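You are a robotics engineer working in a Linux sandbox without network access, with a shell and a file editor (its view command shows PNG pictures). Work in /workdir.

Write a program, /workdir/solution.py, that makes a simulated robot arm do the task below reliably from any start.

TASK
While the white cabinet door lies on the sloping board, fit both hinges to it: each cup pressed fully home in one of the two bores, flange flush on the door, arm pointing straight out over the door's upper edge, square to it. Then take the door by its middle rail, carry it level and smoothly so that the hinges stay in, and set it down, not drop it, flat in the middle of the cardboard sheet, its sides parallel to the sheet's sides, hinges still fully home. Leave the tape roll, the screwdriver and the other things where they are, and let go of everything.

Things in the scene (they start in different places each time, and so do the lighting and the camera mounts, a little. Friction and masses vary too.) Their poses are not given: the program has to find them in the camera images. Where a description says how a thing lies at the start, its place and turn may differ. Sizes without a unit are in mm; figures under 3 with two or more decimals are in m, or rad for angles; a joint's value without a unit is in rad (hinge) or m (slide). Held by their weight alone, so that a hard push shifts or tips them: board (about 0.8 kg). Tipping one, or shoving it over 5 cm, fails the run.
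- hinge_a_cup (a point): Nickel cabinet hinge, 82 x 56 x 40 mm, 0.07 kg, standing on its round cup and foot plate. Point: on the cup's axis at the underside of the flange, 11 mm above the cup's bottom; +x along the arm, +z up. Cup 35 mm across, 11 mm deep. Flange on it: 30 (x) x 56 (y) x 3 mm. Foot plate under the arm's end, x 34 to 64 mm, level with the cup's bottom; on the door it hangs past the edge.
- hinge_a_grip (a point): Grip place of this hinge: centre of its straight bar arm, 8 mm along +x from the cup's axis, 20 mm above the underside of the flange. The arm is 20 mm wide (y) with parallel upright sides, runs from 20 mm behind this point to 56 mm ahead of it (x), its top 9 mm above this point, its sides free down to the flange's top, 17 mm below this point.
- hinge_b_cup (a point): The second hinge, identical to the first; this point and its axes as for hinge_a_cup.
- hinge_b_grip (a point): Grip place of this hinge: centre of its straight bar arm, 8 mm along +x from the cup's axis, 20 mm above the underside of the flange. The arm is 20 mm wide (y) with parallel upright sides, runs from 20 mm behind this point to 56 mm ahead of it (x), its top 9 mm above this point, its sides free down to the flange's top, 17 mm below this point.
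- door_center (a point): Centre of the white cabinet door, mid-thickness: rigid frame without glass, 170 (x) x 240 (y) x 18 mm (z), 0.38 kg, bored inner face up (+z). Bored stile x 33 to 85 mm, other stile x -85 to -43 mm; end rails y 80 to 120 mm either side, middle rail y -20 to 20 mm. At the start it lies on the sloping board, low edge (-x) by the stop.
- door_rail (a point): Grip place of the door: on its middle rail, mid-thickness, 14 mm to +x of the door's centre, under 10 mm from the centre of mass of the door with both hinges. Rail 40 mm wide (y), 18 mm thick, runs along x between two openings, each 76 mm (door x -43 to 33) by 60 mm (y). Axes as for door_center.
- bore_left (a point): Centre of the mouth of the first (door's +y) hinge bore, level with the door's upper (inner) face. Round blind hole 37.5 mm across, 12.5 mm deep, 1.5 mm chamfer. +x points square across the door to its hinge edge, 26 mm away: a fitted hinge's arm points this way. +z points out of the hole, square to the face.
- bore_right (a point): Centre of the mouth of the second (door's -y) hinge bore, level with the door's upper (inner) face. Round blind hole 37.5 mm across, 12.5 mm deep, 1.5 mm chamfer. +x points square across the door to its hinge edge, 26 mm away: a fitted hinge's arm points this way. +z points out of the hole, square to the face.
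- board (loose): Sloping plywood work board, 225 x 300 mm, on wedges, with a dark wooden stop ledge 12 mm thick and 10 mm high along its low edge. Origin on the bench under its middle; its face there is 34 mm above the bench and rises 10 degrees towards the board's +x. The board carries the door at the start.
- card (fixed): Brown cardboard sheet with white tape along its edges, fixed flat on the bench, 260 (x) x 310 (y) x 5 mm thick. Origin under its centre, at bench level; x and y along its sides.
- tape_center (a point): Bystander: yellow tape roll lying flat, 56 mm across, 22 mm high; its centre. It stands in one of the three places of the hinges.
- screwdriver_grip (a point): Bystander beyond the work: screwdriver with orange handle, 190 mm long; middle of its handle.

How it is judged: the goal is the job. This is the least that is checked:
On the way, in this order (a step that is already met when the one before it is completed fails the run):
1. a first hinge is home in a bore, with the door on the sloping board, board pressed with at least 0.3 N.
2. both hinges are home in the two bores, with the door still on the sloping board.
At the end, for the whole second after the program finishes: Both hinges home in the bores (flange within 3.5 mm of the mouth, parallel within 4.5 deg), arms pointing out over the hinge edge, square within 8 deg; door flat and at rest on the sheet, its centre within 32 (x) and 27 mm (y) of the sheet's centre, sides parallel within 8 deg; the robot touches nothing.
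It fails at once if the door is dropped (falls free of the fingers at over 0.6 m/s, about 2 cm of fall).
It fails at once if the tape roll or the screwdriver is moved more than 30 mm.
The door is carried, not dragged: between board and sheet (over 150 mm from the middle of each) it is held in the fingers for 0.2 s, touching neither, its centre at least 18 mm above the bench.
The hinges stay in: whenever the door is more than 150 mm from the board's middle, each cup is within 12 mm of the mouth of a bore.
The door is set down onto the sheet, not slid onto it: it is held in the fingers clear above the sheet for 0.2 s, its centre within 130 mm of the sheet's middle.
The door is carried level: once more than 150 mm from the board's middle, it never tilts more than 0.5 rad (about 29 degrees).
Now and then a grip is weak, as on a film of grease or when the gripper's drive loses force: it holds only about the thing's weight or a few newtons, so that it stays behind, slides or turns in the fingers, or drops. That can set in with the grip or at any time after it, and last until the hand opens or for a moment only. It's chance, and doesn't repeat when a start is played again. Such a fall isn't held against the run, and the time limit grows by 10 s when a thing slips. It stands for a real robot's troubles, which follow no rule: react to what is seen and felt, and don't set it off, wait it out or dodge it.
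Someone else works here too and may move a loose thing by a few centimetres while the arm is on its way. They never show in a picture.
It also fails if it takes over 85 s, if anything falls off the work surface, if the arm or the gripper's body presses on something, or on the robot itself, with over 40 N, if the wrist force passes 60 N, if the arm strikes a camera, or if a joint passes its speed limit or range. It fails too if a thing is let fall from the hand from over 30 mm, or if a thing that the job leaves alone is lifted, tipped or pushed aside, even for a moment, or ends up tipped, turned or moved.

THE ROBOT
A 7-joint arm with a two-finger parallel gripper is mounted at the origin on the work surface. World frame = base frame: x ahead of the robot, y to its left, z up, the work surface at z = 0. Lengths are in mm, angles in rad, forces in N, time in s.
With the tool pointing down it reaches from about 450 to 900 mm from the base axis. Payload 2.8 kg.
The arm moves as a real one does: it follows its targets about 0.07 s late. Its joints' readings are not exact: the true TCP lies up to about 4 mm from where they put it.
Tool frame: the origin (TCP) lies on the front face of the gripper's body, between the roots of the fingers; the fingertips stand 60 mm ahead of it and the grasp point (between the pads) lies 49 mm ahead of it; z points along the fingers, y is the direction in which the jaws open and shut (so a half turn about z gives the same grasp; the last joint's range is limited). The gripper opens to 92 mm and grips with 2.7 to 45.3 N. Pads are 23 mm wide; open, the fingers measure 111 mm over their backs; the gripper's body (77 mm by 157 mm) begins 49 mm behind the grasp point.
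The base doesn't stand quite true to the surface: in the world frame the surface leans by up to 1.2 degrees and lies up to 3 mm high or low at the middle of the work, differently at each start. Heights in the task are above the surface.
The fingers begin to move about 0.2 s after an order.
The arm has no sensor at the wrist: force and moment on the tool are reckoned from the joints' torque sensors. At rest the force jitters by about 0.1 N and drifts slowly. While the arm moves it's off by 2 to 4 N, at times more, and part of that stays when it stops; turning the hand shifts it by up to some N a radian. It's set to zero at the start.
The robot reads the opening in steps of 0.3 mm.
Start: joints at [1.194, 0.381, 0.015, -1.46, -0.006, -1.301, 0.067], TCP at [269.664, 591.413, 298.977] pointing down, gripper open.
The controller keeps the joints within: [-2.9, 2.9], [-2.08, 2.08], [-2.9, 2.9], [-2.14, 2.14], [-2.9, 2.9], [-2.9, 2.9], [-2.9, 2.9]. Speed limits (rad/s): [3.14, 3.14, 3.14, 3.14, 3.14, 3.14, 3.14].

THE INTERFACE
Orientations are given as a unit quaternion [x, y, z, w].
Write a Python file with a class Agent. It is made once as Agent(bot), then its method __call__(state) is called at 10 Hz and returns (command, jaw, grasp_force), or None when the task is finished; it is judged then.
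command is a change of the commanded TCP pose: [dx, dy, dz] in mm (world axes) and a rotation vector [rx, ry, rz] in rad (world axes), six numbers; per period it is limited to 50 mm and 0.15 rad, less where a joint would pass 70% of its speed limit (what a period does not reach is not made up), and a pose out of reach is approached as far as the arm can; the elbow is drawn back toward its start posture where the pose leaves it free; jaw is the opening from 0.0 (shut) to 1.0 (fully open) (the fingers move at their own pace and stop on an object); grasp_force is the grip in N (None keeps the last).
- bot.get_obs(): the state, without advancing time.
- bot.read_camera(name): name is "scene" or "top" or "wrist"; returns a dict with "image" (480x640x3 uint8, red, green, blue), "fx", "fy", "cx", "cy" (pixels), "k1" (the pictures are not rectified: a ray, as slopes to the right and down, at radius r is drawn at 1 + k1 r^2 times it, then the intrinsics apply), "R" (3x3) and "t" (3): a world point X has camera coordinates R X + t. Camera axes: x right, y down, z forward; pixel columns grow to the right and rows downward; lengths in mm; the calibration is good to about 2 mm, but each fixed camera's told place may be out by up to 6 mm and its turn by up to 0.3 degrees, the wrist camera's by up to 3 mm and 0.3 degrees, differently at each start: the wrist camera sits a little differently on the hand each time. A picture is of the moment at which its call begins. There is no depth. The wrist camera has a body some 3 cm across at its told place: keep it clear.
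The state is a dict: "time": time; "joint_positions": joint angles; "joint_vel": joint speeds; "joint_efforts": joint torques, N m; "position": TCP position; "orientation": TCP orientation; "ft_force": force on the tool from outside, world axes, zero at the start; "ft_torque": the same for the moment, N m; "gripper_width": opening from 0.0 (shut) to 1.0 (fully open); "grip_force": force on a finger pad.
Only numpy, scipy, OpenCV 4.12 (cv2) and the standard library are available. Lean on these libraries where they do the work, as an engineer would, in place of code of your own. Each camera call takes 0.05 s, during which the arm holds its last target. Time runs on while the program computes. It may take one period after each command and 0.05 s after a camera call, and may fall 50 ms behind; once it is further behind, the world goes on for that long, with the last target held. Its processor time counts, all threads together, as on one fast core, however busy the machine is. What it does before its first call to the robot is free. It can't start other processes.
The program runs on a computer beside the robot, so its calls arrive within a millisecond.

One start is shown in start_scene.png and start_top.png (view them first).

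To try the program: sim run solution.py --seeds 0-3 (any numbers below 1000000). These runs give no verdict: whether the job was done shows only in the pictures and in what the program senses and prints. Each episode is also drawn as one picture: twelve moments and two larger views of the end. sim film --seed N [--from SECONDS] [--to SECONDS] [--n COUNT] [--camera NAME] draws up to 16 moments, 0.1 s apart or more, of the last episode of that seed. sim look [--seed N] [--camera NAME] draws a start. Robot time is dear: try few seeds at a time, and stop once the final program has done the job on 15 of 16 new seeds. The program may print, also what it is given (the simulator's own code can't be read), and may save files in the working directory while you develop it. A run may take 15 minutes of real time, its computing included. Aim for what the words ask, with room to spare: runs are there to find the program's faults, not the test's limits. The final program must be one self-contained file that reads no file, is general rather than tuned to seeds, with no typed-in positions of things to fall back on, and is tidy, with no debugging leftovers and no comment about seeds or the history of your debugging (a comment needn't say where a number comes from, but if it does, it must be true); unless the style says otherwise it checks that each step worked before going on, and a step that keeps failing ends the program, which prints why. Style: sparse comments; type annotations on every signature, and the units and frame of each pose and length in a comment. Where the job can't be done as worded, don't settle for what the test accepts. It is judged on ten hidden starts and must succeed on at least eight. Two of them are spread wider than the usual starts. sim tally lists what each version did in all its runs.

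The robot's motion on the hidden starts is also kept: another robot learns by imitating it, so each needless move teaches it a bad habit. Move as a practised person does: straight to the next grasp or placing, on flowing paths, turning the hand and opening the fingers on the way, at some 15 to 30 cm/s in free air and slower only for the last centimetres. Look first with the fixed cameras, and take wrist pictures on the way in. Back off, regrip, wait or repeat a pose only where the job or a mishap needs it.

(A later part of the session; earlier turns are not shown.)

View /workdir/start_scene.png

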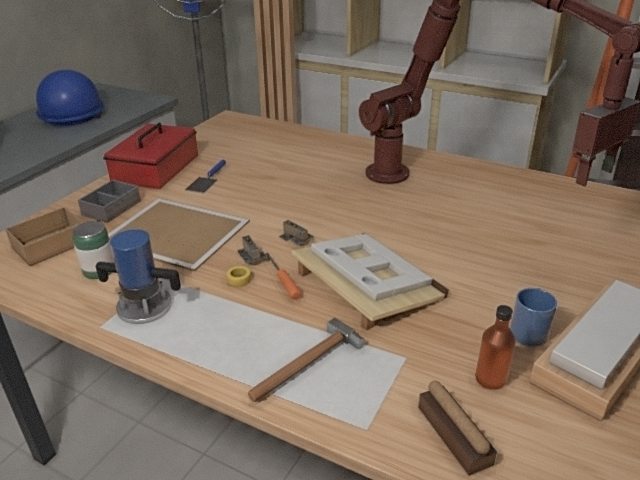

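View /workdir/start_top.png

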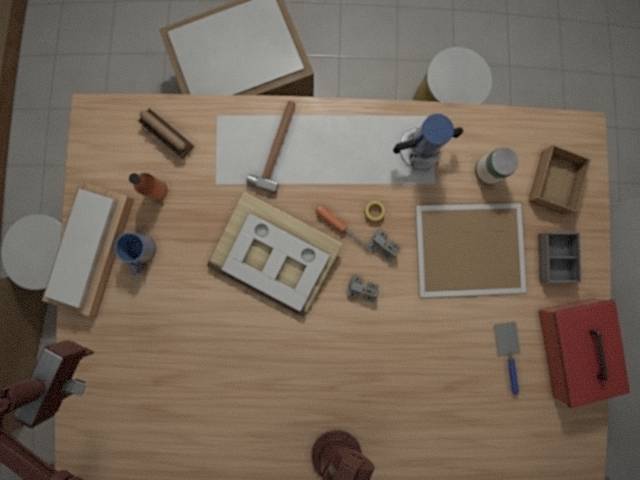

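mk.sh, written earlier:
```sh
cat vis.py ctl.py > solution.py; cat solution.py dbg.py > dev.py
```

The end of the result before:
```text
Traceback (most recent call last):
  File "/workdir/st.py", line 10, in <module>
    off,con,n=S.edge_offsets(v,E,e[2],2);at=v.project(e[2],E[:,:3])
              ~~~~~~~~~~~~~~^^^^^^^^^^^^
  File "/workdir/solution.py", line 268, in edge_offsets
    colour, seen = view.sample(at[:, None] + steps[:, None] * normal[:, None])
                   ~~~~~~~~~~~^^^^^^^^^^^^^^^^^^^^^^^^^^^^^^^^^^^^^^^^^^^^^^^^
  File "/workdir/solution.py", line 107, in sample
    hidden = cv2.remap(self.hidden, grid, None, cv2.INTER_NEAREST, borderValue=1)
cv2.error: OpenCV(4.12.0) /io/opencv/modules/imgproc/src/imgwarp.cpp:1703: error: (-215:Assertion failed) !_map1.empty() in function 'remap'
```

```bash
cd /workdir && sed -i 's/^                off,con,n=/                if len(E)<5: continue\n&/' st.py && python3 st.py
```

```text
312_5802 in3 [0.08 0.09 0.09] in2 [0.09 0.1  0.11] out [0.15 0.24 0.28] con [0.17 0.24 0.37]
418_5671 in3 [0.06 0.07 0.08] in2 [0.07 0.08 0.09] out [0.17 0.21 0.26] con [0.18 0.22 0.45]
486_5656 in3 [0.08 0.09 0.09] in2 [0.09 0.1  0.11] out [0.19 0.27 0.33] con [0.12 0.17 0.37]
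515_5903 in3 [0.06 0.09 0.15] in2 [0.08 0.11 0.18] out [0.15 0.28 0.31] con [0.12 0.19 0.4 ]
593_5729 in3 [0.07 0.09 0.11] in2 [0.08 0.11 0.14] out [0.14 0.24 0.28] con [0.07 0.11 0.28]
598_5942 in3 [0.09 0.09 0.1 ] in2 [0.09 0.11 0.12] out [0.17 0.27 0.31] con [0.15 0.21 0.44]
631_5855 in3 [0.1  0.11 0.12] in2 [0.11 0.12 0.13] out [0.16 0.28 0.31] con [0.13 0.18 0.29]
649_5704 in3 [0.07 0.08 0.09] in2 [0.08 0.1  0.11] out [0.17 0.23 0.29] con [0.12 0.18 0.32]
693_5784 in3 [0.08 0.09 0.09] in2 [0.09 0.1  0.11] out [0.2  0.26 0.29] con [0.14 0.19 0.31]
720_5574 in3 [0.05 0.06 0.07] in2 [0.06 0.08 0.1 ] out [0.15 0.24 0.27] con [0.19 0.23 0.37]
721_5812 in3 [0.07 0.07 0.08] in2 [0.08 0.09 0.1 ] out [0.16 0.27 0.3 ] con [0.16 0.21 0.36]
794_5760 in3 [0.04 0.04 0.05] in2 [0.05 0.06 0.07] out [0.05 0.19 0.29] con [0.13 0.21 0.48]
865_5708 in3 [0.07 0.08 0.08] in2 [0.08 0.1  0.11] out [0.15 0.26 0.3 ] con [0.11 0.15 0.33]
```

```bash
cd /workdir && cat > st2.py <<'EOF'
from dv import *
import solution as S
D=[pickle.load(open(f'd/s{k}.pkl','rb'))['top'] for k in range(16)]
base=dict(D[4]);
for f in sorted(glob.glob('pics/look_*.png'),key=lambda s:int(s[10:-4])): D.append({**base,'image':cv2.imread(f)[...,::-1].copy()})
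R=[]
for d in D:
    v=S.View(d);sc=S.Scene.__new__(S.Scene);sc.survey(v)
    y=np.linspace(-90,90,20);r=[]
    for x,z in((-64,9),(110,-9)):
        c=v.sample(v.project(sc.door.pose,np.c_[0*y+x,y,0*y+z])[None])[0][0];r.append(np.median(c[:,0]-c[:,2]))
    R.append(r)
R=np.array(R);print(np.sort(R[:,0]),np.sort(R[:,1]),np.sort(R[:,1]-R[:,0]))
for f in sorted(glob.glob('d/r_*.pkl')):
    d=load(f[4:-4]);v=S.View(d['pics'][0]);sc=S.Scene.__new__(S.Scene);sc.survey(v)
    c=v.sample(v.project(sc.door.pose,np.c_[0*y-64,y,0*y+9])[None])[0][0];print(f[4:-4],np.median(c[:,0]-c[:,2]).round(2),end='; ')
EOF
python3 st2.py
```

```text
[0.01 0.01 0.02 0.02 0.03 0.03 0.03 0.03 0.03 0.03 0.03 0.03 0.03 0.03 0.03 0.03 0.03 0.03 0.03 0.03 0.03 0.03 0.03 0.03 0.03 0.03 0.03 0.03 0.03 0.03 0.04 0.04 0.04 0.04 0.04 0.04 0.04
 0.04 0.04 0.04 0.04 0.04 0.04 0.04 0.04 0.04 0.04 0.04 0.04 0.04 0.05 0.05 0.05 0.05 0.05 0.05 0.05 0.05 0.05 0.05 0.05 0.06 0.06 0.06 0.06 0.06 0.06 0.06 0.06 0.06 0.07 0.07 0.07 0.08
 0.08 0.08 0.09] [0.22 0.24 0.24 0.24 0.25 0.25 0.25 0.26 0.26 0.26 0.27 0.27 0.27 0.27 0.27 0.27 0.27 0.27 0.27 0.27 0.27 0.27 0.27 0.27 0.27 0.27 0.27 0.27 0.28 0.28 0.28 0.28 0.28 0.28 0.28 0.28 0.28
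 0.28 0.28 0.28 0.28 0.28 0.28 0.29 0.29 0.29 0.29 0.29 0.29 0.29 0.29 0.29 0.29 0.29 0.3  0.3  0.3  0.3  0.3  0.3  0.3  0.31 0.31 0.31 0.31 0.31 0.32 0.32 0.32 0.33 0.33 0.33 0.33 0.34
 0.35 0.35 0.36] [0.19 0.2  0.2  0.2  0.2  0.21 0.21 0.22 0.22 0.22 0.22 0.22 0.22 0.22 0.22 0.22 0.22 0.23 0.23 0.23 0.23 0.23 0.23 0.23 0.23 0.23 0.23 0.23 0.23 0.23 0.24 0.24 0.24 0.24 0.24 0.24 0.24
 0.24 0.24 0.24 0.24 0.25 0.25 0.25 0.25 0.25 0.25 0.25 0.25 0.25 0.25 0.25 0.25 0.25 0.26 0.26 0.26 0.26 0.26 0.26 0.26 0.27 0.27 0.27 0.27 0.27 0.27 0.28 0.28 0.28 0.28 0.29 0.29 0.3
 0.3  0.31 0.32]
312_5802 0.06; 418_5671 0.03; 486_5656 0.04; 515_5903 0.05; 593_5729 0.01; 598_5942 0.05; 631_5855 0.09; 649_5704 0.03; 693_5784 0.07; 720_5574 0.02; 721_5812 0.06; 794_5760 0.02; 865_5708 0.05;
```

```bash
cd /workdir && cp solution.py prev.py && cat > ed10.py <<'EOF'
exec(open('ed.py').read().split("edit('vis.py'")[0])
g = '''def greyness(colour: Array) -> Array:
    """0 for wood and cardboard, 1 for white or metal."""
    return np.clip((0.36 - colour[..., 0] + colour[..., 2]) / 0.28, 0, 1)


'''
edit('vis.py', [
(g, ""),
("def edge_offsets(", g + "def edge_offsets("),
("    merit = np.minimum", "    peak &= (mix != WHITE).any(1)[:, None] | (greyness(colour[:, :-4]) > 0.62)  # not an edge of the wood\n    merit = np.minimum"),
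])
edit('ctl.py', [
("""        retreat = 0.0  # mm, along the hand's axis
        for attempt in range(4):
            if retreat:
                yield from arm.back_off(retreat)
                scene.door.cov = spread((3, 3, 2), (0.5, 0.5, 1.5))
                see_both()
                route = replace(route, rise=0, height=0)
            try:
""", """        for attempt in range(4):
            try:
"""),
("""            except Unseen:
                retreat = min(retreat + 50, 110)
                continue
            see_both()
            if scene.is_home(index):
                yield from arm.release(HINGE_OPENING)
                self.held = None
                return
            print(f"At {arm.time:.1f} s the cup is not home.")
            retreat = 20 * (attempt + 1)
""", """            except Unseen:
                yield from arm.back_off(50 + 25 * attempt)
            else:
                see_both()
                if scene.is_home(index):
                    yield from arm.release(HINGE_OPENING)
                    self.held = None
                    return
                print(f"At {arm.time:.1f} s the cup is not home.")
                yield from arm.back_off(20 + 25 * attempt)
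            scene.door.cov = spread((3, 3, 2), (0.5, 0.5, 1.5))
            see_both()
            route = replace(route, rise=0, height=0)
"""),
])
EOF
python3 ed10.py; sh mk.sh; cat > rp.py <<'EOF'
from dv import *
import glob, importlib, sys
S=importlib.import_module(sys.argv[1]); verbose=sys.argv[2:] 
def hand_view(d,c):
    return S.View(c,S.View(c).camera@d['mount'])
for f in sorted(glob.glob('d/r_*.pkl')):
    tag=f[4:-4];d=load(tag);sc=S.Scene.__new__(S.Scene);sc.top_errors=[];sc.survey(S.View(d['pics'][0]));ph='';rows=[];ref=None
    byp={}
    for l in d['txt']:
        w=l.split()
        if w[1]!='pic': ph=w[1]
        if ph=='place_door': break
        if w[1]=='pic' and w[3]=='door': byp[int(w[2])]=ph
    far=S.pose((0,0,5000))
    for h in sc.hinges: h.pose=S.pose((3000,0,0))
    n=0
    for i,ph in byp.items():
        c=d['pics'][i];e=[e for e in c['ev'] if e[0]=='door'][0];v=hand_view(d,c);v.hidden=np.unpackbits(e[5]).reshape(480,640)
        sc.masked=lambda view,door,held=None:view
        vis=len(S.in_sight(v,S.DOOR,sc.door.pose));ok=sc.see_door(v)
        if ph=='pick_hinge' and ok: sc.door.cov=S.spread((1.5,1.5,3),(.6,.6,.4))
        if vis>=70: rows.append((i,ok,sc.door.pose.copy(),sc.door.support,sc.door.count))
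        if tag in verbose: print(i,ph,vis,ok,sc.door.pose[:3,3],round(sc.door.support,2),sc.door.count)
    ref=np.median([r[2][:3,3] for r in rows if r[1]],0)
    print(tag,len(rows),'miss',sum(not r[1] for r in rows),'maxdev',np.max([np.abs(r[2][:3,3]-ref) for r in rows if r[1]],0).round(1),'sup',np.percentile([r[3] for r in rows if r[1]],[0,20,50]))
EOF
python3 rp.py prev; python3 rp.py solution 693_5784
```

```text
312_5802 21 miss 0 maxdev [1.1 3.5 1.8] sup [0.7  0.83 0.89]
418_5671 4 miss 0 maxdev [1.8 1.2 0.9] sup [0.96 0.97 0.97]
486_5656 19 miss 0 maxdev [1.4 0.7 2.1] sup [0.77 0.85 0.9 ]
515_5903 23 miss 0 maxdev [2.1 4.1 3.3] sup [0.57 0.63 0.9 ]
593_5729 18 miss 0 maxdev [2.1 1.6 7.7] sup [0.62 0.7  0.8 ]
598_5942 12 miss 0 maxdev [2.1 0.5 0.9] sup [0.76 0.8  0.85]
631_5855 17 miss 0 maxdev [1.9 0.7 1. ] sup [0.64 0.75 0.88]
649_5704 18 miss 0 maxdev [0.8 1.  0.8] sup [0.84 0.89 0.93]
693_5784 24 miss 0 maxdev [ 2.5 10.   1.7] sup [0.59 0.7  0.78]
720_5574 16 miss 0 maxdev [1.  0.8 1.7] sup [0.72 0.87 0.92]
721_5812 16 miss 0 maxdev [1.4 0.2 0.8] sup [0.64 0.85 0.9 ]
794_5760 17 miss 0 maxdev [1.9 0.6 2.7] sup [0.62 0.81 0.84]
865_5708 18 miss 0 maxdev [1.3 2.3 0.9] sup [0.76 0.86 0.9 ]
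312_5802 21 miss 0 maxdev [1.1 3.5 1.9] sup [0.68 0.83 0.89]
418_5671 4 miss 0 maxdev [1.8 1.3 0.9] sup [0.96 0.97 0.97]
486_5656 19 miss 0 maxdev [1.4 0.7 2.1] sup [0.77 0.85 0.9 ]
515_5903 23 miss 1 maxdev [2.3 4.  2.2] sup [0.57 0.68 0.91]
593_5729 18 miss 0 maxdev [2.  1.8 6.5] sup [0.61 0.68 0.79]
598_5942 12 miss 0 maxdev [2.1 0.5 0.9] sup [0.76 0.8  0.85]
631_5855 17 miss 0 maxdev [1.7 0.7 1.1] sup [0.64 0.79 0.88]
649_5704 18 miss 0 maxdev [0.8 1.  0.8] sup [0.83 0.89 0.92]
2 pick_hinge 304 True [518.56 319.04  41.95] 0.88 299
7 insert_hinge 0 False [518.56 319.04  41.95] 0.88 299
8 insert_hinge 64 False [518.56 319.04  41.95] 0.88 299
9 insert_hinge 203 True [518.86 318.85  42.84] 0.97 203
10 insert_hinge 258 True [518.84 318.58  43.05] 0.94 258
11 insert_hinge 292 True [518.84 318.22  43.21] 0.88 293
12 insert_hinge 237 True [519.2  318.05  43.63] 0.89 236
13 insert_hinge 198 True [519.38 318.22  43.96] 0.88 198
14 insert_hinge 164 True [519.68 318.35  44.03] 0.9 164
19 insert_hinge 0 False [519.68 318.35  44.03] 0.9 164
20 insert_hinge 0 False [519.68 318.35  44.03] 0.9 164
21 insert_hinge 0 False [519.68 318.35  44.03] 0.9 164
22 insert_hinge 36 False [519.68 318.35  44.03] 0.9 164
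23 insert_hinge 75 False [519.68 318.35  44.03] 0.9 164
24 insert_hinge 116 True [519.27 318.57  43.95] 0.79 117
25 insert_hinge 124 False [519.27 318.57  43.95] 0.79 117
26 insert_hinge 104 True [519.5  318.69  44.31] 0.86 103
27 insert_hinge 99 False [519.5  318.69  44.31] 0.86 103
28 insert_hinge 101 True [519.32 318.54  44.11] 0.61 102
29 insert_hinge 104 False [519.32 318.54  44.11] 0.61 102
30 insert_hinge 101 True [519.56 318.73  44.42] 0.86 101
31 insert_hinge 118 True [518.98 318.23  43.59] 0.83 122
32 insert_hinge 124 True [518.83 318.06  42.91] 0.77 125
33 insert_hinge 115 False [518.83 318.06  42.91] 0.77 125
34 insert_hinge 98 True [519.27 318.53  43.21] 0.78 99
35 insert_hinge 134 True [518.57 317.88  42.29] 0.7 136
36 insert_hinge 138 True [518.48 317.87  42.  ] 0.68 137
37 insert_hinge 116 True [518.68 317.97  41.98] 0.75 115
38 insert_hinge 94 True [519.01 318.01  42.42] 0.69 93
39 insert_hinge 98 True [519.07 318.13  42.51] 0.76 98
693_5784 24 miss 5 maxdev [0.7 0.8 1.3] sup [0.61 0.73 0.83]
720_5574 16 miss 0 maxdev [1.  0.9 1.7] sup [0.72 0.86 0.92]
721_5812 16 miss 0 maxdev [1.4 0.2 0.8] sup [0.64 0.85 0.91]
794_5760 17 miss 0 maxdev [1.9 0.6 2.6] sup [0.67 0.81 0.85]
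865_5708 18 miss 0 maxdev [1.3 2.3 0.9] sup [0.76 0.86 0.9 ]
```

```bash
cd /workdir && cat > ed11.py <<'EOF'
exec(open('ed.py').read().split("edit('vis.py'")[0])
edit('ctl.py', [
("""                moved = np.linalg.norm(twist(inv(known.pose) @ again.pose) * (1, 1, 0, 0, 0, 90))
                if again.support > fit.support + 0.1 and again.count >= 70 and (moved > 6 or fit.support < FAIR_FIT):
""", """                moved = np.linalg.norm(twist(inv(known.pose) @ again.pose) * (1, 1, 0, 0, 0, 90))  # mm
                credible = (again.support > GOOD_FIT - 0.05 or not known.count) if moved > 6 else fit.support < FAIR_FIT
                if credible and again.support > fit.support + 0.1 and again.count >= 70:
"""),
])
EOF
python3 ed11.py; sh mk.sh; for m in "0, 0, 1" "-0.4, 0, 1.2" "-0.8, 0, 1.5"; do sed "s/^WHITE, DARK, BRASS = (0, 0, 1)/WHITE, DARK, BRASS = ($m)/" solution.py > var.py; echo $m; rm -rf __pycache__/var*; python3 rp.py var; done
```

```text
0, 0, 1
312_5802 21 miss 0 maxdev [1.1 3.5 1.9] sup [0.68 0.83 0.89]
418_5671 4 miss 0 maxdev [1.8 1.3 0.9] sup [0.96 0.97 0.97]
486_5656 19 miss 0 maxdev [1.4 0.7 2.1] sup [0.77 0.85 0.9 ]
515_5903 23 miss 1 maxdev [2.3 4.  2.2] sup [0.57 0.68 0.91]
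593_5729 18 miss 0 maxdev [2.  1.8 6.5] sup [0.61 0.68 0.79]
598_5942 12 miss 0 maxdev [2.1 0.5 0.9] sup [0.76 0.8  0.85]
631_5855 17 miss 0 maxdev [1.7 0.7 1.1] sup [0.64 0.79 0.88]
649_5704 18 miss 0 maxdev [0.8 1.  0.8] sup [0.83 0.89 0.92]
693_5784 24 miss 5 maxdev [0.7 0.8 1.3] sup [0.61 0.73 0.83]
720_5574 16 miss 0 maxdev [1.  0.9 1.7] sup [0.72 0.86 0.92]
721_5812 16 miss 0 maxdev [1.4 0.2 0.8] sup [0.64 0.85 0.91]
794_5760 17 miss 0 maxdev [1.9 0.6 2.6] sup [0.67 0.81 0.85]
865_5708 18 miss 0 maxdev [1.3 2.3 0.9] sup [0.76 0.86 0.9 ]
-0.4, 0, 1.2
312_5802 21 miss 0 maxdev [1.3 3.6 2. ] sup [0.7  0.83 0.89]
418_5671 4 miss 0 maxdev [1.9 1.2 1.1] sup [0.96 0.97 0.97]
486_5656 19 miss 0 maxdev [1.4 0.7 2. ] sup [0.77 0.84 0.9 ]
515_5903 23 miss 1 maxdev [2.3 4.  2.3] sup [0.57 0.66 0.9 ]
593_5729 18 miss 0 maxdev [2.1 1.7 8.5] sup [0.59 0.72 0.83]
598_5942 12 miss 0 maxdev [2.1 0.5 0.9] sup [0.76 0.81 0.86]
631_5855 17 miss 0 maxdev [1.7 0.7 1.1] sup [0.64 0.79 0.88]
649_5704 18 miss 0 maxdev [0.8 0.9 0.9] sup [0.84 0.88 0.93]
693_5784 24 miss 4 maxdev [0.6 0.8 1.3] sup [0.58 0.69 0.84]
720_5574 16 miss 0 maxdev [0.9 0.8 2. ] sup [0.72 0.86 0.92]
721_5812 16 miss 0 maxdev [1.4 0.2 0.8] sup [0.64 0.89 0.91]
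794_5760 17 miss 0 maxdev [1.9 0.6 2.7] sup [0.62 0.81 0.85]
865_5708 18 miss 0 maxdev [1.3 2.3 0.9] sup [0.77 0.86 0.91]
-0.8, 0, 1.5
312_5802 21 miss 0 maxdev [1.3 3.6 2. ] sup [0.68 0.83 0.89]
418_5671 4 miss 0 maxdev [1.9 1.2 1.1] sup [0.96 0.97 0.97]
486_5656 19 miss 0 maxdev [1.4 0.7 2. ] sup [0.77 0.85 0.91]
515_5903 23 miss 2 maxdev [2. 4. 3.] sup [0.57 0.68 0.92]
593_5729 18 miss 0 maxdev [2.2 1.9 8.4] sup [0.64 0.72 0.82]
598_5942 12 miss 0 maxdev [2.1 0.5 1. ] sup [0.76 0.83 0.87]
631_5855 17 miss 0 maxdev [2.  0.7 1. ] sup [0.58 0.75 0.88]
649_5704 18 miss 0 maxdev [0.8 1.  0.9] sup [0.84 0.89 0.94]
693_5784 24 miss 4 maxdev [0.8 0.7 1.8] sup [0.6  0.72 0.85]
720_5574 16 miss 0 maxdev [0.9 0.8 2. ] sup [0.71 0.87 0.9 ]
721_5812 16 miss 0 maxdev [1.4 0.2 0.8] sup [0.64 0.89 0.91]
794_5760 17 miss 0 maxdev [1.9 0.7 2.7] sup [0.58 0.82 0.85]
865_5708 18 miss 0 maxdev [1.3 2.3 0.9] sup [0.76 0.86 0.9 ]
```

```bash
cd /workdir && cat > cmp.py <<'EOF'
from dv import *
import solution as S, prev
D=[pickle.load(open(f'd/s{k}.pkl','rb'))['top'] for k in range(16)]
base=dict(D[4]);
for f in sorted(glob.glob('pics/look_*.png'),key=lambda s:int(s[10:-4])): D.append({**base,'image':cv2.imread(f)[...,::-1].copy()})
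R=[]
for d in D:
    P=[]
    for M in(S,prev): sc=M.Scene.__new__(M.Scene);sc.survey(M.View(d));P.append(sc.door.pose)
    R.append(S.twist(S.inv(P[0])@P[1])*[1,1,1,57,57,57])
print(np.abs(R).max(0),np.std(R,0))
EOF
python3 cmp.py; awk 'length>120{print FILENAME": "FNR": "length}' solution.py; sim run dev.py --seeds 214 | tee f.txt; sim run dev.py --seeds 210 | tee -a f.txt; for t in $(grep -o "tag [0-9_]*" f.txt | cut -c5-); do grep -v "hinge [TF]" d/r_$t.txt | grep -v heldH | cut -c1-100 | tail -26; done
```

```text
[0.01 0.02 0.   0.   0.   0.02] [0. 0. 0. 0. 0. 0.]
seed 214: ran (25.11 s, 0.51 s of it while the program computed)
  peaks (forces smoothed over 0.04 s; joint_speed as a share of its limit): {'wrist_N': 10.77, 'joint_speed': 0.31}; upsets: ['hinge_a was moved 24 mm at 2.3 s']
  printed:
    Done: both hinges are home and the door lies on the sheet.
    tag 693_5784 maxcpu 0.059 door [ 0.4  0.7 -2.6][ 0.3  0.1 -0.3] toperr [ 1. -1.] [24. -3.] [-0.  1.]
    hinges [-1.1  0.  -0.5][0.1 0.2 0.2] [-1.2  0.3  0.2][-0.2  0.3  0. ] seats [ 0.1  1.1 -0.1] [-0.5 -0.1 -0.4]
seed 214 drawn, picture: /workdir/pics/film_67_214.png
1 run
seed 210: ran (27.86 s, 0.31 s of it while the program computed)
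  peaks (forces smoothed over 0.04 s; joint_speed as a share of its limit): {'wrist_N': 19.7, 'joint_speed': 0.29}; upsets: ['hinge_a was moved 23 mm at 2.1 s']
  printed:
    Mishap at 4.1 s: it slipped out of the fingers.
    At 16.4 s the cup is not home.
    Done: both hinges are home and the door lies on the sheet.
    tag 539_5773 maxcpu 0.126 door [ 0.4  0.7 -0.2][ 0.4  0.3 -0. ] toperr [-0.  5.] [-2.  7.] [-3.  5.]
    hinges [-1.2  0.6 -0.3][0.5 0.5 0.5] [-1.2  0.6 -0.6][1.2 0.8 0.3] seats [ 0.5 -0.3 -0.2] [ 1.1 -0.1  0.6]
seed 210 drawn, picture: /workdir/pics/film_68_210.png
1 run
  6.01  pic 10 door True [518.83 318.57  43.06] [ -1.71 -10.86 -12.02] 0.93 258
  6.26  pic 11 door True [518.83 318.22  43.24] [ -1.69 -10.84 -11.99] 0.86 293
  6.51  pic 12 door True [519.21 318.05  43.66] [ -1.68 -10.81 -12.04] 0.89 235
  6.76  pic 13 door True [519.37 318.22  43.97] [ -1.65 -10.76 -12.13] 0.88 198
  8.11  pic 14 door True [519.67 318.36  44.02] [ -1.67 -10.75 -12.21] 0.9 164
  8.46 pick_hinge
 11.56 insert_hinge
 11.86  pic 19 door False [519.67 318.36  44.02] [ -1.67 -10.75 -12.21] 0.9 164
 12.41  pic 20 door False [519.67 318.36  44.02] [ -1.67 -10.75 -12.21] 0.9 164
 12.86  pic 21 door False [519.67 318.36  44.02] [ -1.67 -10.75 -12.21] 0.9 164
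 13.11  pic 22 door False [519.67 318.36  44.02] [ -1.67 -10.75 -12.21] 0.9 164
 13.36  pic 23 door False [519.67 318.36  44.02] [ -1.67 -10.75 -12.21] 0.9 164
 13.61  pic 24 door True [519.31 318.56  44.05] [ -1.66 -10.74 -12.13] 0.74 129
 13.86  pic 25 door True [519.29 318.6   43.92] [ -1.66 -10.74 -12.09] 0.76 132
 15.21  pic 26 door True [519.55 318.69  44.13] [ -1.65 -10.73 -12.08] 0.91 105
 15.56 pick_door
 15.76  pic 27 door True [519.53 318.63  44.04] [ -1.64 -10.73 -12.05] 0.9 110
 16.01  pic 28 door True [519.11 318.27  43.29] [ -1.58 -10.71 -11.98] 0.91 150
 16.26  pic 29 door True [518.6  318.    42.41] [ -1.59 -10.73 -11.93] 0.79 198
 16.51  pic 30 door True [518.7  318.    42.65] [ -1.69 -10.85 -11.92] 0.95 254
 16.76  pic 31 door True [518.99 318.06  42.84] [ -1.73 -10.94 -11.96] 0.97 227
 17.51 place_door
 17.81  pic 32 heldD True [-18.67  -0.58  -5.16] [-0.16  0.12 -0.08] 0.95 128
 21.36  pic 33 heldD True [-18.64  -0.34  -5.22] [-0.16  0.01 -0.09] 0.88 131
 21.61  pic 34 heldD True [-18.47  -1.34  -3.94] [-0.98  0.06 -0.02] 0.74 124
 23.66  pic 35 door True [ 460.42 -344.81    8.62] [ 0.78 -0.48 -4.35] 0.93 287
  8.46  pic 17 door True [460.61 344.96  35.44] [ 4.3  -9.56 25.9 ] 0.87 199
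  9.91  pic 18 door True [460.65 345.14  36.  ] [ 4.12 -9.29 25.54] 0.93 161
 10.26 pick_hinge
 13.36 insert_hinge
 13.66  pic 23 door False [460.65 345.14  36.  ] [ 4.12 -9.29 25.54] 0.93 161
 14.21  pic 24 door False [460.65 345.14  36.  ] [ 4.12 -9.29 25.54] 0.93 161
 14.66  pic 25 door True [459.71 345.43  36.3 ] [ 3.97 -9.5  25.68] 0.6 255
 14.91  pic 26 door True [459.29 346.96  37.12] [ 3.92 -9.54 25.81] 0.57 168
 15.16  pic 27 door True [460.61 346.2   37.38] [ 3.93 -9.49 25.85] 0.64 161
 15.41  pic 28 door True [460.47 345.98  36.73] [ 3.92 -9.5  25.74] 0.71 140
 16.36  pic 29 door True [460.32 345.77  36.53] [ 3.9  -9.49 25.66] 0.89 117
 16.81  pic 30 door True [459.9  345.1   35.32] [ 3.73 -9.31 25.7 ] 0.82 142
 16.96  pic 31 door True [459.92 345.17  35.3 ] [ 3.67 -9.26 25.68] 0.9 134
 17.21  pic 32 door True [460.03 345.21  35.25] [ 3.62 -9.14 25.7 ] 0.89 134
 18.36  pic 33 door True [460.3  345.38  35.43] [ 3.63 -9.05 25.8 ] 0.83 109
 18.71 pick_door
 18.91  pic 34 door True [460.06 345.17  35.77] [ 3.59 -9.   25.85] 0.81 113
 19.16  pic 35 door True [459.63 345.85  36.76] [ 3.5  -8.97 25.89] 0.88 154
 19.41  pic 36 door True [458.4  345.67  36.52] [ 3.55 -9.07 25.88] 0.6 250
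 19.66  pic 37 door True [459.53 345.98  35.46] [ 3.82 -9.82 25.93] 0.9 280
 19.91  pic 38 door True [460.33 345.6   34.22] [ 3.97 -9.98 25.88] 0.95 250
 20.66 place_door
 20.96  pic 39 heldD True [-19.21   0.55  -3.75] [-0.29  0.2  -0.  ] 0.76 135
 24.21  pic 40 heldD True [-19.2    0.43  -3.9 ] [-0.18  0.29  0.04] 0.83 134
 24.46  pic 41 heldD True [-19.25   0.39  -3.66] [-0.19  0.64  0.07] 0.86 136
 26.41  pic 42 door True [ 589.46 -244.03   16.3 ] [-0.33 -0.18  9.96] 0.97 294
```

```bash
cd /workdir && python3 show.py 539_5773 log 15.0 18.7; grep heldH d/r_539_5773.txt | tail -11; python3 show.py 539_5773 28 29 32 33
```

View /workdir/v.png

```text
15.06 [528.87 258.06 117.24] [ 7.57 36.39 -4.46] 0.42 F [-2.78 -2.46  0.42] w20.1 g22.0 q [-0.08 -1.87  0.18] 0.002
15.16 [535.87 279.2  115.16] [ 4.96 27.06 -8.17] 0.44 F [ 0.53 -2.13  0.08] w20.1 g22.0 q [-0.07 -1.85  0.17] 0.053
15.31 [538.26 301.77 110.26] [ 4.44  7.33 -9.24] 0.45 F [-0.23 -2.47 -0.05] w20.1 g22.0 q [-0.05 -1.83  0.17] 0.000
15.41 [542.9  306.81 104.55] [ 0.36  2.28 -7.18] 0.45 F [-0.65 -0.49 -0.34] w20.1 g22.0 q [-0.05 -1.82  0.17] 0.012
15.56 [544.42 308.68  99.26] [-0.62  0.54 -5.27] 0.45 F [ 0.49 -2.23  0.49] w20.1 g22.0 q [-0.05 -1.82  0.17] 0.000
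15.66 [545.33 309.52  96.48] [-0.99 -0.09 -5.8 ] 0.45 F [ 0.36 -0.8   0.34] w20.1 g22.0 q [-0.05 -1.82  0.17] 0.000
15.76 [546.12 310.36  93.55] [-1.25 -0.7  -6.14] 0.45 F [ 0.86 -1.96  1.2 ] w20.1 g22.0 q [-0.05 -1.82  0.17] 0.001
15.86 [546.93 311.09  90.58] [-1.54 -1.2  -6.3 ] 0.45 F [-0.87 -0.95  0.99] w20.1 g22.0 q [-0.05 -1.82  0.17] 0.000
15.96 [547.29 310.82  87.14] [-1.51 -0.75 -5.23] 0.45 F [-0.85 -1.75 -0.09] w20.1 g22.0 q [-0.05 -1.82  0.17] 0.001
16.06 [547.67 311.02  86.49] [-2.63 -1.23 -4.73] 0.45 F [-6.97 -5.2  15.28] w20.1 g22.0 q [-0.05 -1.82  0.17] 0.000
16.16 [548.09 311.35  86.7 ] [-3.82 -1.69 -5.09] 0.45 F [-7.28 -4.59 17.15] w20.1 g22.0 q [-0.05 -1.82  0.17] 0.000
16.26 [548.12 311.33  86.67] [-4.61 -1.86 -5.22] 0.45 F [-7.76 -5.05 19.2 ] w20.1 g22.0 q [-0.06 -1.82  0.17] 0.000
16.36 [548.02 311.31  86.61] [-5.02 -2.04 -2.28] 0.45 F [-6.99 -4.57 18.7 ] w20.1 g22.0 q [-0.06 -1.82  0.17] 0.012
16.51 [547.93 311.27  86.82] [-6.15 -2.48  4.46] 0.45 F [-3.36 -3.79 11.55] w20.1 g22.0 q [-0.06 -1.82  0.17] 0.000
16.61 [545.49 309.81  87.11] [-4.93 -1.51 11.11] 0.45 F [-0.59 -0.39 -0.75] w20.1 g22.0 q [-0.06 -1.82  0.17] 0.000
16.71 [542.54 308.74  91.7 ] [-2.49 -0.64  9.4 ] 0.45 F [ 0.15 -1.07 -0.81] w20.1 g22.0 q [-0.06 -1.82  0.17] 0.000
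16.81 [540.97 307.97  97.12] [-0.23  0.1   3.53] 0.45 F [-0.3  -2.55 -0.42] w20.1 g22.0 q [-0.06 -1.82  0.17] 0.020
16.96 [540.34 307.42  99.28] [ 1.94  0.75 -1.17] 0.45 F [-0.01 -2.06 -1.32] w20.1 g22.0 q [-0.06 -1.82  0.17] 0.011
17.11 [541.91 308.4  100.34] [ 0.97  0.02 -5.56] 0.45 F [-0.48 -1.45 -0.29] w20.1 g22.0 q [-0.06 -1.82  0.17] 0.000
17.21 [542.88 309.08  98.01] [ 0.68 -0.39 -6.58] 0.45 F [-0.48 -1.67 -0.19] w20.1 g22.0 q [-0.06 -1.82  0.17] 0.014
17.36 [543.9  309.22  94.14] [ 0.27 -0.3  -6.  ] 0.45 F [-0.34 -2.14  0.46] w20.1 g22.0 q [-0.06 -1.82  0.17] 0.000
17.46 [544.76 309.02  90.56] [-0.01  0.12 -5.69] 0.45 F [ 0.56 -1.03  0.33] w20.1 g22.0 q [-0.06 -1.82  0.17] 0.001
17.56 [545.72 308.92  87.11] [-0.44  0.42 -5.25] 0.45 F [-0.6  -1.56  0.49] w20.1 g22.0 q [-0.06 -1.82  0.17] 0.000
17.66 [546.44 309.    83.96] [-0.79  0.49 -4.27] 0.45 F [-1.25 -2.29 -0.23] w20.1 g22.0 q [-0.06 -1.82  0.17] 0.001
17.76 [546.76 309.84  81.38] [-0.86 -0.25 -3.13] 0.45 F [-1.78 -3.18  0.74] w20.1 g22.0 q [-0.06 -1.82  0.17] 0.001
17.86 [547.16 310.31  79.6 ] [-1.07 -0.65 -2.48] 0.45 F [-2.39 -2.3   0.2 ] w20.1 g22.0 q [-0.06 -1.82  0.17] 0.001
17.96 [547.65 310.3   78.36] [-1.48 -0.61 -1.7 ] 0.45 F [-2.58 -2.18 -0.5 ] w20.1 g22.0 q [-0.06 -1.82  0.17] 0.001
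18.06 [547.83 310.51  77.59] [-1.56 -0.79 -1.52] 0.45 F [-2.43 -1.8  -0.97] w20.1 g22.0 q [-0.06 -1.82  0.17] 0.000
18.16 [547.97 310.57  77.07] [-1.59 -0.81 -1.58] 0.45 F [-1.52 -2.2   0.03] w20.1 g22.0 q [-0.06 -1.82  0.17] 0.000
18.26 [548.07 310.54  76.41] [-1.6  -0.74 -1.51] 0.45 F [-1.06 -1.35 -0.53] w20.1 g22.0 q [-0.06 -1.82  0.17] 0.000
18.36 [548.17 310.53  76.22] [-1.7  -0.73 -1.33] 0.45 F [-2.01 -1.9   3.92] w20.1 g22.0 q [-0.06 -1.82  0.17] 0.014
18.51 [548.16 310.48  76.14] [-1.69 -0.68 -1.25] 0.45 F [-2.46 -2.53  5.81] w20.1 g22.0 q [-0.06 -1.82  0.17] 0.000
18.61 [548.19 310.51  76.21] [-1.71 -0.71 -1.31] 0.45 F [-2.39 -2.59  6.27] w20.1 g22.0 q [-0.06 -1.82  0.17] 0.000
 13.66  pic 23 heldH True [-10.34  -0.26 -19.  ] [-0.03  0.3   0.08] 0.92 199
 14.21  pic 24 heldH True [-10.3   -0.27 -18.82] [0.01 0.34 0.12] 0.88 199
 14.66  pic 25 heldH True [-10.35  -0.25 -18.78] [0.06 0.41 0.12] 0.92 199
 14.91  pic 26 heldH True [-10.36  -0.22 -18.73] [0.11 0.43 0.12] 0.92 199
 15.16  pic 27 heldH True [-10.38  -0.2  -18.7 ] [0.15 0.45 0.13] 0.89 199
 15.41  pic 28 heldH True [-10.4   -0.18 -18.72] [0.19 0.43 0.13] 0.89 198
 16.36  pic 29 heldH True [-10.38  -0.18 -18.74] [0.2  0.38 0.12] 0.91 199
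 16.81  pic 30 heldH True [-10.42  -0.17 -18.77] [0.22 0.42 0.12] 0.9 198
 16.96  pic 31 heldH True [-10.46  -0.16 -18.76] [0.2  0.43 0.1 ] 0.89 198
 17.21  pic 32 heldH True [-10.43  -0.15 -18.8 ] [0.22 0.43 0.11] 0.9 199
 18.36  pic 33 heldH True [-10.49  -0.15 -18.83] [0.2  0.46 0.08] 0.89 199
```

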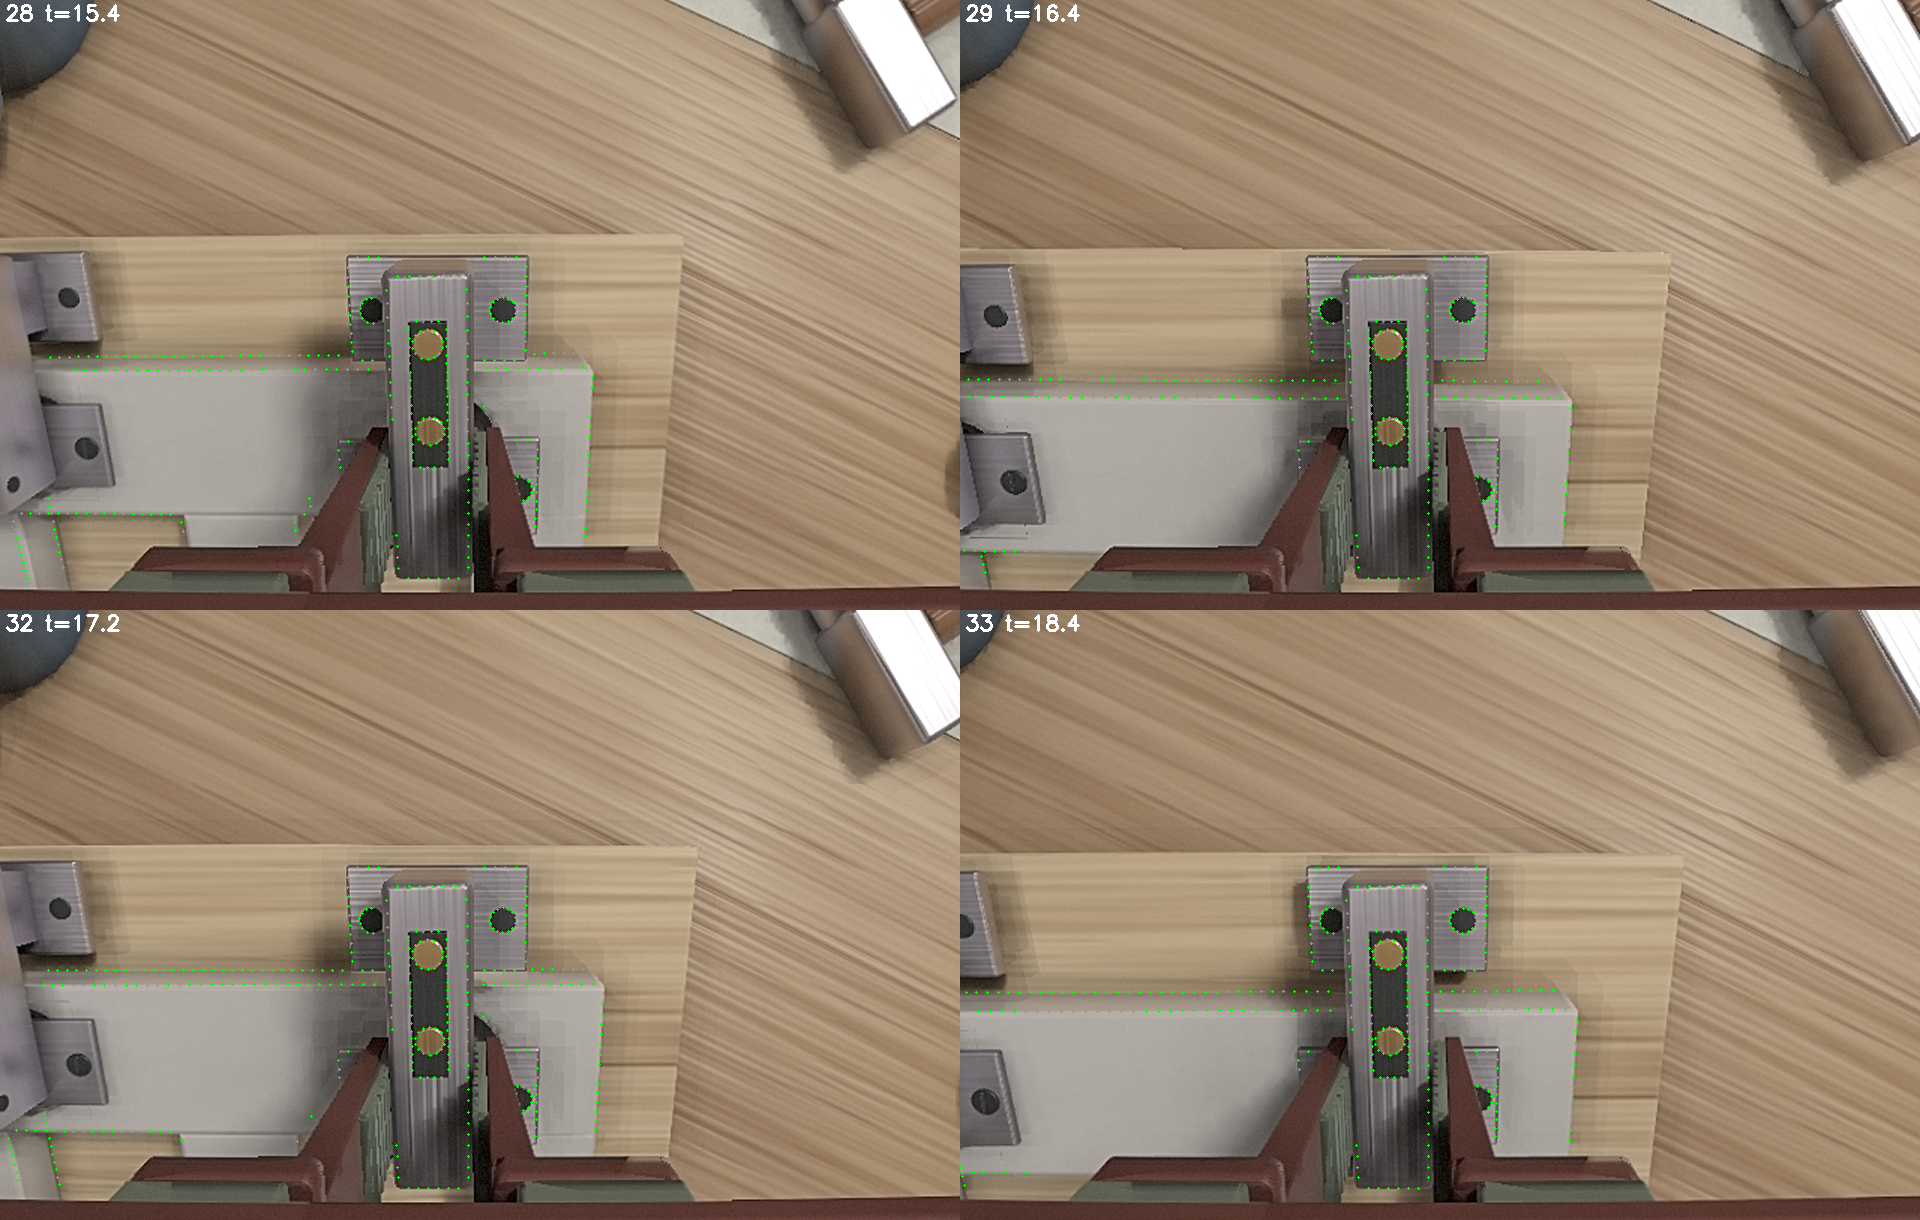

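```bash
cd /workdir && cat > ed12.py <<'EOF'
exec(open('ed.py').read().split("edit('vis.py'")[0])
edit('ctl.py', [
("        t, looked, seen, waited, touches, rest = 0.0, -9.0, -9.0, 0, 0, self.resting_force()\n",
 "        t, looked, seen, waited, rest = 0.0, -9.0, -9.0, 0, self.resting_force()\n        touches: list[float] = []  # times\n"),
("""            elif self.push(rest) > 4 and touches < 3 and (inv(goal()) @ self.hand)[2, 3] > route.chamfer:
                sideways = self.forces[-1] - rest - self.push(rest) * self.hand[:3, 2]
                give += limited(np.r_[0.4 * sideways, 0, 0, 0], 0.8, 0)
                pace, touches = 0.0, touches + 1
""", """            elif touches and self.time - touches[-1] < 0.25:
                pace = 0.0
            elif self.push(rest) > 4 and len(touches) < 2 and (inv(goal()) @ self.hand)[2, 3] > route.chamfer:
                # Ease off the rim and give way to its sideways push.
                sideways = self.forces[-1] - rest - self.push(rest) * self.hand[:3, 2]
                give += limited(np.r_[0.6 * sideways, 0, 0, 0], 1.6, 0)
                pace = -2.2
                touches.append(self.time)
"""),
("+ give, left > -0.3)", "+ give, left > -0.3 and not touches)"),
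])
EOF
python3 ed12.py; sh mk.sh; awk 'length>120{print FILENAME": "FNR": "length}' solution.py; sim run dev.py --seeds 210 | tee f.txt; python3 show.py 539_5773 log 12.5 17.5 | awk '{print}' | cut -c1-110
```

```text
seed 210: ran (24.64 s, 0.49 s of it while the program computed)
  peaks (forces smoothed over 0.04 s; joint_speed as a share of its limit): {'wrist_N': 17.12, 'joint_speed': 0.25}; upsets: ['hinge_a was moved 23 mm at 2.3 s']
  printed:
    Done: both hinges are home and the door lies on the sheet.
    tag 539_5773 maxcpu 0.1 door [ 0.5 -0.2 -0.6][ 0.5  0.4 -0. ] toperr [-0.  5.] [-2.  7.] [-3.  5.]
    hinges [-0.9 -0.4 -0.3][ 0.5  0.3 -0.1] [-1.1 -0.  -0.3][0.6 0.8 0.6] seats [ 0.3 -0.9 -0.2] [-1.2  0.3 -1. ]
seed 210 drawn, picture: /workdir/pics/film_69_210.png
1 run
12.59 [523.71 224.67 118.31] [ 6.84 50.36 -2.28] 0.38 F [-1.05 -3.17 -0.85] w20.1 g22.0 q [-0.13 -1.89  0.18] 
12.74 [528.69 257.73 116.83] [ 6.43 37.68 -4.49] 0.42 F [-0.84 -2.19 -0.75] w20.1 g22.0 q [-0.11 -1.87  0.17] 
12.84 [534.51 280.69 114.66] [ 4.89 26.4  -7.75] 0.44 F [ 0.49 -3.61  0.82] w20.1 g22.0 q [-0.09 -1.85  0.18] 
12.99 [537.05 302.39 109.96] [ 4.19  7.42 -8.8 ] 0.45 F [-0.14 -2.56  0.35] w20.1 g22.0 q [-0.08 -1.83  0.18] 
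13.09 [541.62 307.45 104.59] [ 0.53  2.12 -7.13] 0.45 F [-0.76 -2.13  1.1 ] w20.1 g22.0 q [-0.08 -1.82  0.19] 
13.24 [542.29 310.58  99.38] [ 0.55 -0.95 -5.33] 0.45 F [ 0.46 -1.83  1.7 ] w20.1 g22.0 q [-0.08 -1.82  0.19] 
13.34 [542.78 311.26  96.16] [ 0.67 -1.46 -5.42] 0.45 F [-0.37 -1.75 -0.02] w20.1 g22.0 q [-0.08 -1.82  0.19] 
13.44 [543.67 311.21  92.91] [ 0.34 -1.18 -5.44] 0.45 F [-0.98 -1.57  0.2 ] w20.1 g22.0 q [-0.08 -1.82  0.19] 
13.54 [544.92 310.83  89.81] [-0.38 -0.57 -5.45] 0.45 F [-0.21 -0.7   0.88] w20.1 g22.0 q [-0.08 -1.82  0.19] 
13.64 [546.41 310.13  86.86] [-1.47  0.31 -4.85] 0.45 F [-1.59 -0.99 -0.37] w20.1 g22.0 q [-0.07 -1.82  0.19] 
13.74 [547.07 310.03  85.81] [-4.7  -0.36  1.98] 0.45 F [-6.41 -4.43 13.71] w20.1 g22.0 q [-0.07 -1.82  0.19] 
13.84 [547.09 309.92  86.13] [-4.72 -0.25  1.66] 0.45 F [-2.6  -1.16  3.73] w20.1 g22.0 q [-0.07 -1.82  0.19] 
13.94 [546.26 309.4   87.25] [-3.88  0.27  0.54] 0.45 F [-1.08 -1.18 -0.38] w20.1 g22.0 q [-0.07 -1.82  0.19] 
14.04 [545.23 309.02  86.64] [-2.33  0.9  -2.02] 0.45 F [-0.11 -0.82 -0.19] w20.1 g22.0 q [-0.07 -1.82  0.19] 
14.14 [544.69 309.23  86.27] [-1.35  0.89 -4.21] 0.45 F [-1.51 -0.93  0.21] w20.1 g22.0 q [-0.07 -1.82  0.19] 
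14.24 [545.14 309.9   85.  ] [-1.5   0.37 -4.75] 0.45 F [ 1.08 -0.64  0.58] w20.1 g22.0 q [-0.07 -1.82  0.19] 
14.34 [545.21 310.16  82.64] [-1.39  0.19 -3.45] 0.45 F [ 0.78 -1.22  0.2 ] w20.1 g22.0 q [-0.07 -1.83  0.19] 
14.44 [545.22 310.42  80.68] [-1.25  0.   -2.4 ] 0.45 F [-0.4  -1.87 -0.36] w20.1 g22.0 q [-0.07 -1.83  0.19] 
14.54 [545.27 310.59  79.37] [-1.19 -0.14 -1.68] 0.45 F [ 0.08 -2.02 -0.04] w20.1 g22.0 q [-0.07 -1.83  0.19] 
14.64 [545.3  310.69  78.35] [-1.11 -0.2  -1.24] 0.45 F [-0.01 -2.61 -0.27] w20.1 g22.0 q [-0.07 -1.83  0.19] 
14.74 [545.39 310.76  77.64] [-1.1  -0.24 -1.12] 0.45 F [-0.46 -2.39 -0.07] w20.1 g22.0 q [-0.07 -1.83  0.19] 
14.84 [545.43 310.86  76.96] [-1.03 -0.32 -1.03] 0.45 F [-0.53 -2.03  0.4 ] w20.1 g22.0 q [-0.07 -1.83  0.19] 
14.94 [545.55 310.9   76.4 ] [-1.04 -0.32 -1.06] 0.45 F [ 0.09 -1.67  1.77] w20.1 g22.0 q [-0.07 -1.83  0.19] 
15.04 [545.66 311.03  76.33] [-1.14 -0.45 -0.99] 0.45 F [-0.46 -1.47  3.52] w20.1 g22.0 q [-0.07 -1.83  0.18] 
15.19 [545.75 311.09  76.24] [-1.24 -0.51 -0.9 ] 0.45 F [-1.57 -2.13  5.9 ] w20.1 g22.0 q [-0.07 -1.83  0.18] 
15.29 [545.77 311.11  76.23] [-1.25 -0.53 -0.89] 0.45 F [-1.74 -2.24  5.94] w20.1 g22.0 q [-0.07 -1.83  0.18] 
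15.39 [545.88 311.22  75.31] [-2.19 -0.88  4.48] 0.45 F [ 0.78 -1.48  0.3 ] w33.5 g0.0 q [-0.07 -1.83  0.19] 0
15.49 [545.28 310.76  75.37] [-3.68 -1.01 15.69] 0.45 F [ 0.3  -1.97  1.01] w37.6 g0.0 q [-0.07 -1.83  0.19] 0
15.59 [543.03 309.48  81.05] [-4.71 -0.18 24.42] 0.45 F [ 0.36 -1.12 -0.51] w37.8 g0.0 q [-0.08 -1.83  0.19] 0
15.74 [539.3  308.04  93.83] [-9.9   4.68 20.98] 0.45 F [ 0.73 -1.87  0.18] w38.1 g0.0 q [-0.08 -1.83  0.19] 0
15.84 [535.36 309.53 107.65] [-23.1   11.79  12.2 ] 0.45 F [-0.7  -1.04  0.38] w38.1 g0.0 q [-0.08 -1.83  0.2 
15.99 [524.69 316.42 118.1 ] [-33.34  16.32   1.99] 0.45 F [ 1.27 -1.11  0.06] w43.7 g0.0 q [-0.08 -1.83  0.22
16.09 [508.02 323.12 121.29] [-31.61  18.56  -7.2 ] 0.45 F [ 1.9  -1.85  1.5 ] w60.6 g0.0 q [-0.08 -1.85  0.26
16.24 [487.02 336.84 119.05] [-18.57  10.95 -17.38] 0.45 F [ 0.55 -2.37  0.91] w63.8 g0.0 q [-0.08 -1.88  0.3 
16.34 [476.1  342.84 111.23] [ -8.61   8.4  -28.73] 0.45 F [-1.15 -2.29  1.14] w64.1 g0.0 q [-0.08 -1.9   0.33
16.49 [469.27 351.35  96.44] [  0.49   0.87 -28.47] 0.45 F [-0.08 -1.81  1.52] w64.1 g0.0 q [-0.08 -1.91  0.35
16.59 [469.08 352.56  78.97] [  3.    -0.25 -21.58] 0.45 F [-0.46 -1.46  0.86] w64.1 g0.0 q [-0.08 -1.92  0.35
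16.74 [471.74 353.23  65.03] [  1.74  -0.73 -14.65] 0.45 F [-0.71 -2.41  1.99] w64.1 g0.0 q [-0.08 -1.93  0.35
16.84 [473.23 353.    55.65] [ 1.15 -0.33 -9.91] 0.45 F [ 0.51 -1.8   1.28] w64.1 g0.0 q [-0.07 -1.93  0.35] 0
16.94 [475.2  351.94  49.05] [-0.24  0.87 -6.49] 0.45 F [-0.68 -1.47  0.7 ] w64.1 g0.0 q [-0.07 -1.93  0.34] 0
17.04 [476.04 352.09  44.78] [-1.02  0.73 -2.49] 0.45 F [-1.06 -0.7   1.4 ] w64.1 g0.0 q [-0.07 -1.93  0.34] 0
17.14 [476.15 352.35  42.53] [-1.13  0.46 -0.24] 0.45 F [-0.36 -1.13  0.81] w64.1 g0.0 q [-0.07 -1.93  0.34] 0
17.24 [476.14 352.52  42.25] [-1.12  0.29  0.04] 0.45 F [-0.27 -0.92  0.91] w48.0 g0.0 q [-0.07 -1.93  0.34] 0
17.34 [475.92 352.76  42.2 ] [-0.55 -0.21  3.03] 0.45 F [-0.05 -1.04  0.9 ] w40.0 g45.0 q [-0.08 -1.93  0.34] 
17.44 [475.53 352.48  42.16] [-1.39 -0.42  9.86] 0.45 F [ 0.49 -0.59 -0.51] w40.0 g45.0 q [-0.08 -1.93  0.34]
```

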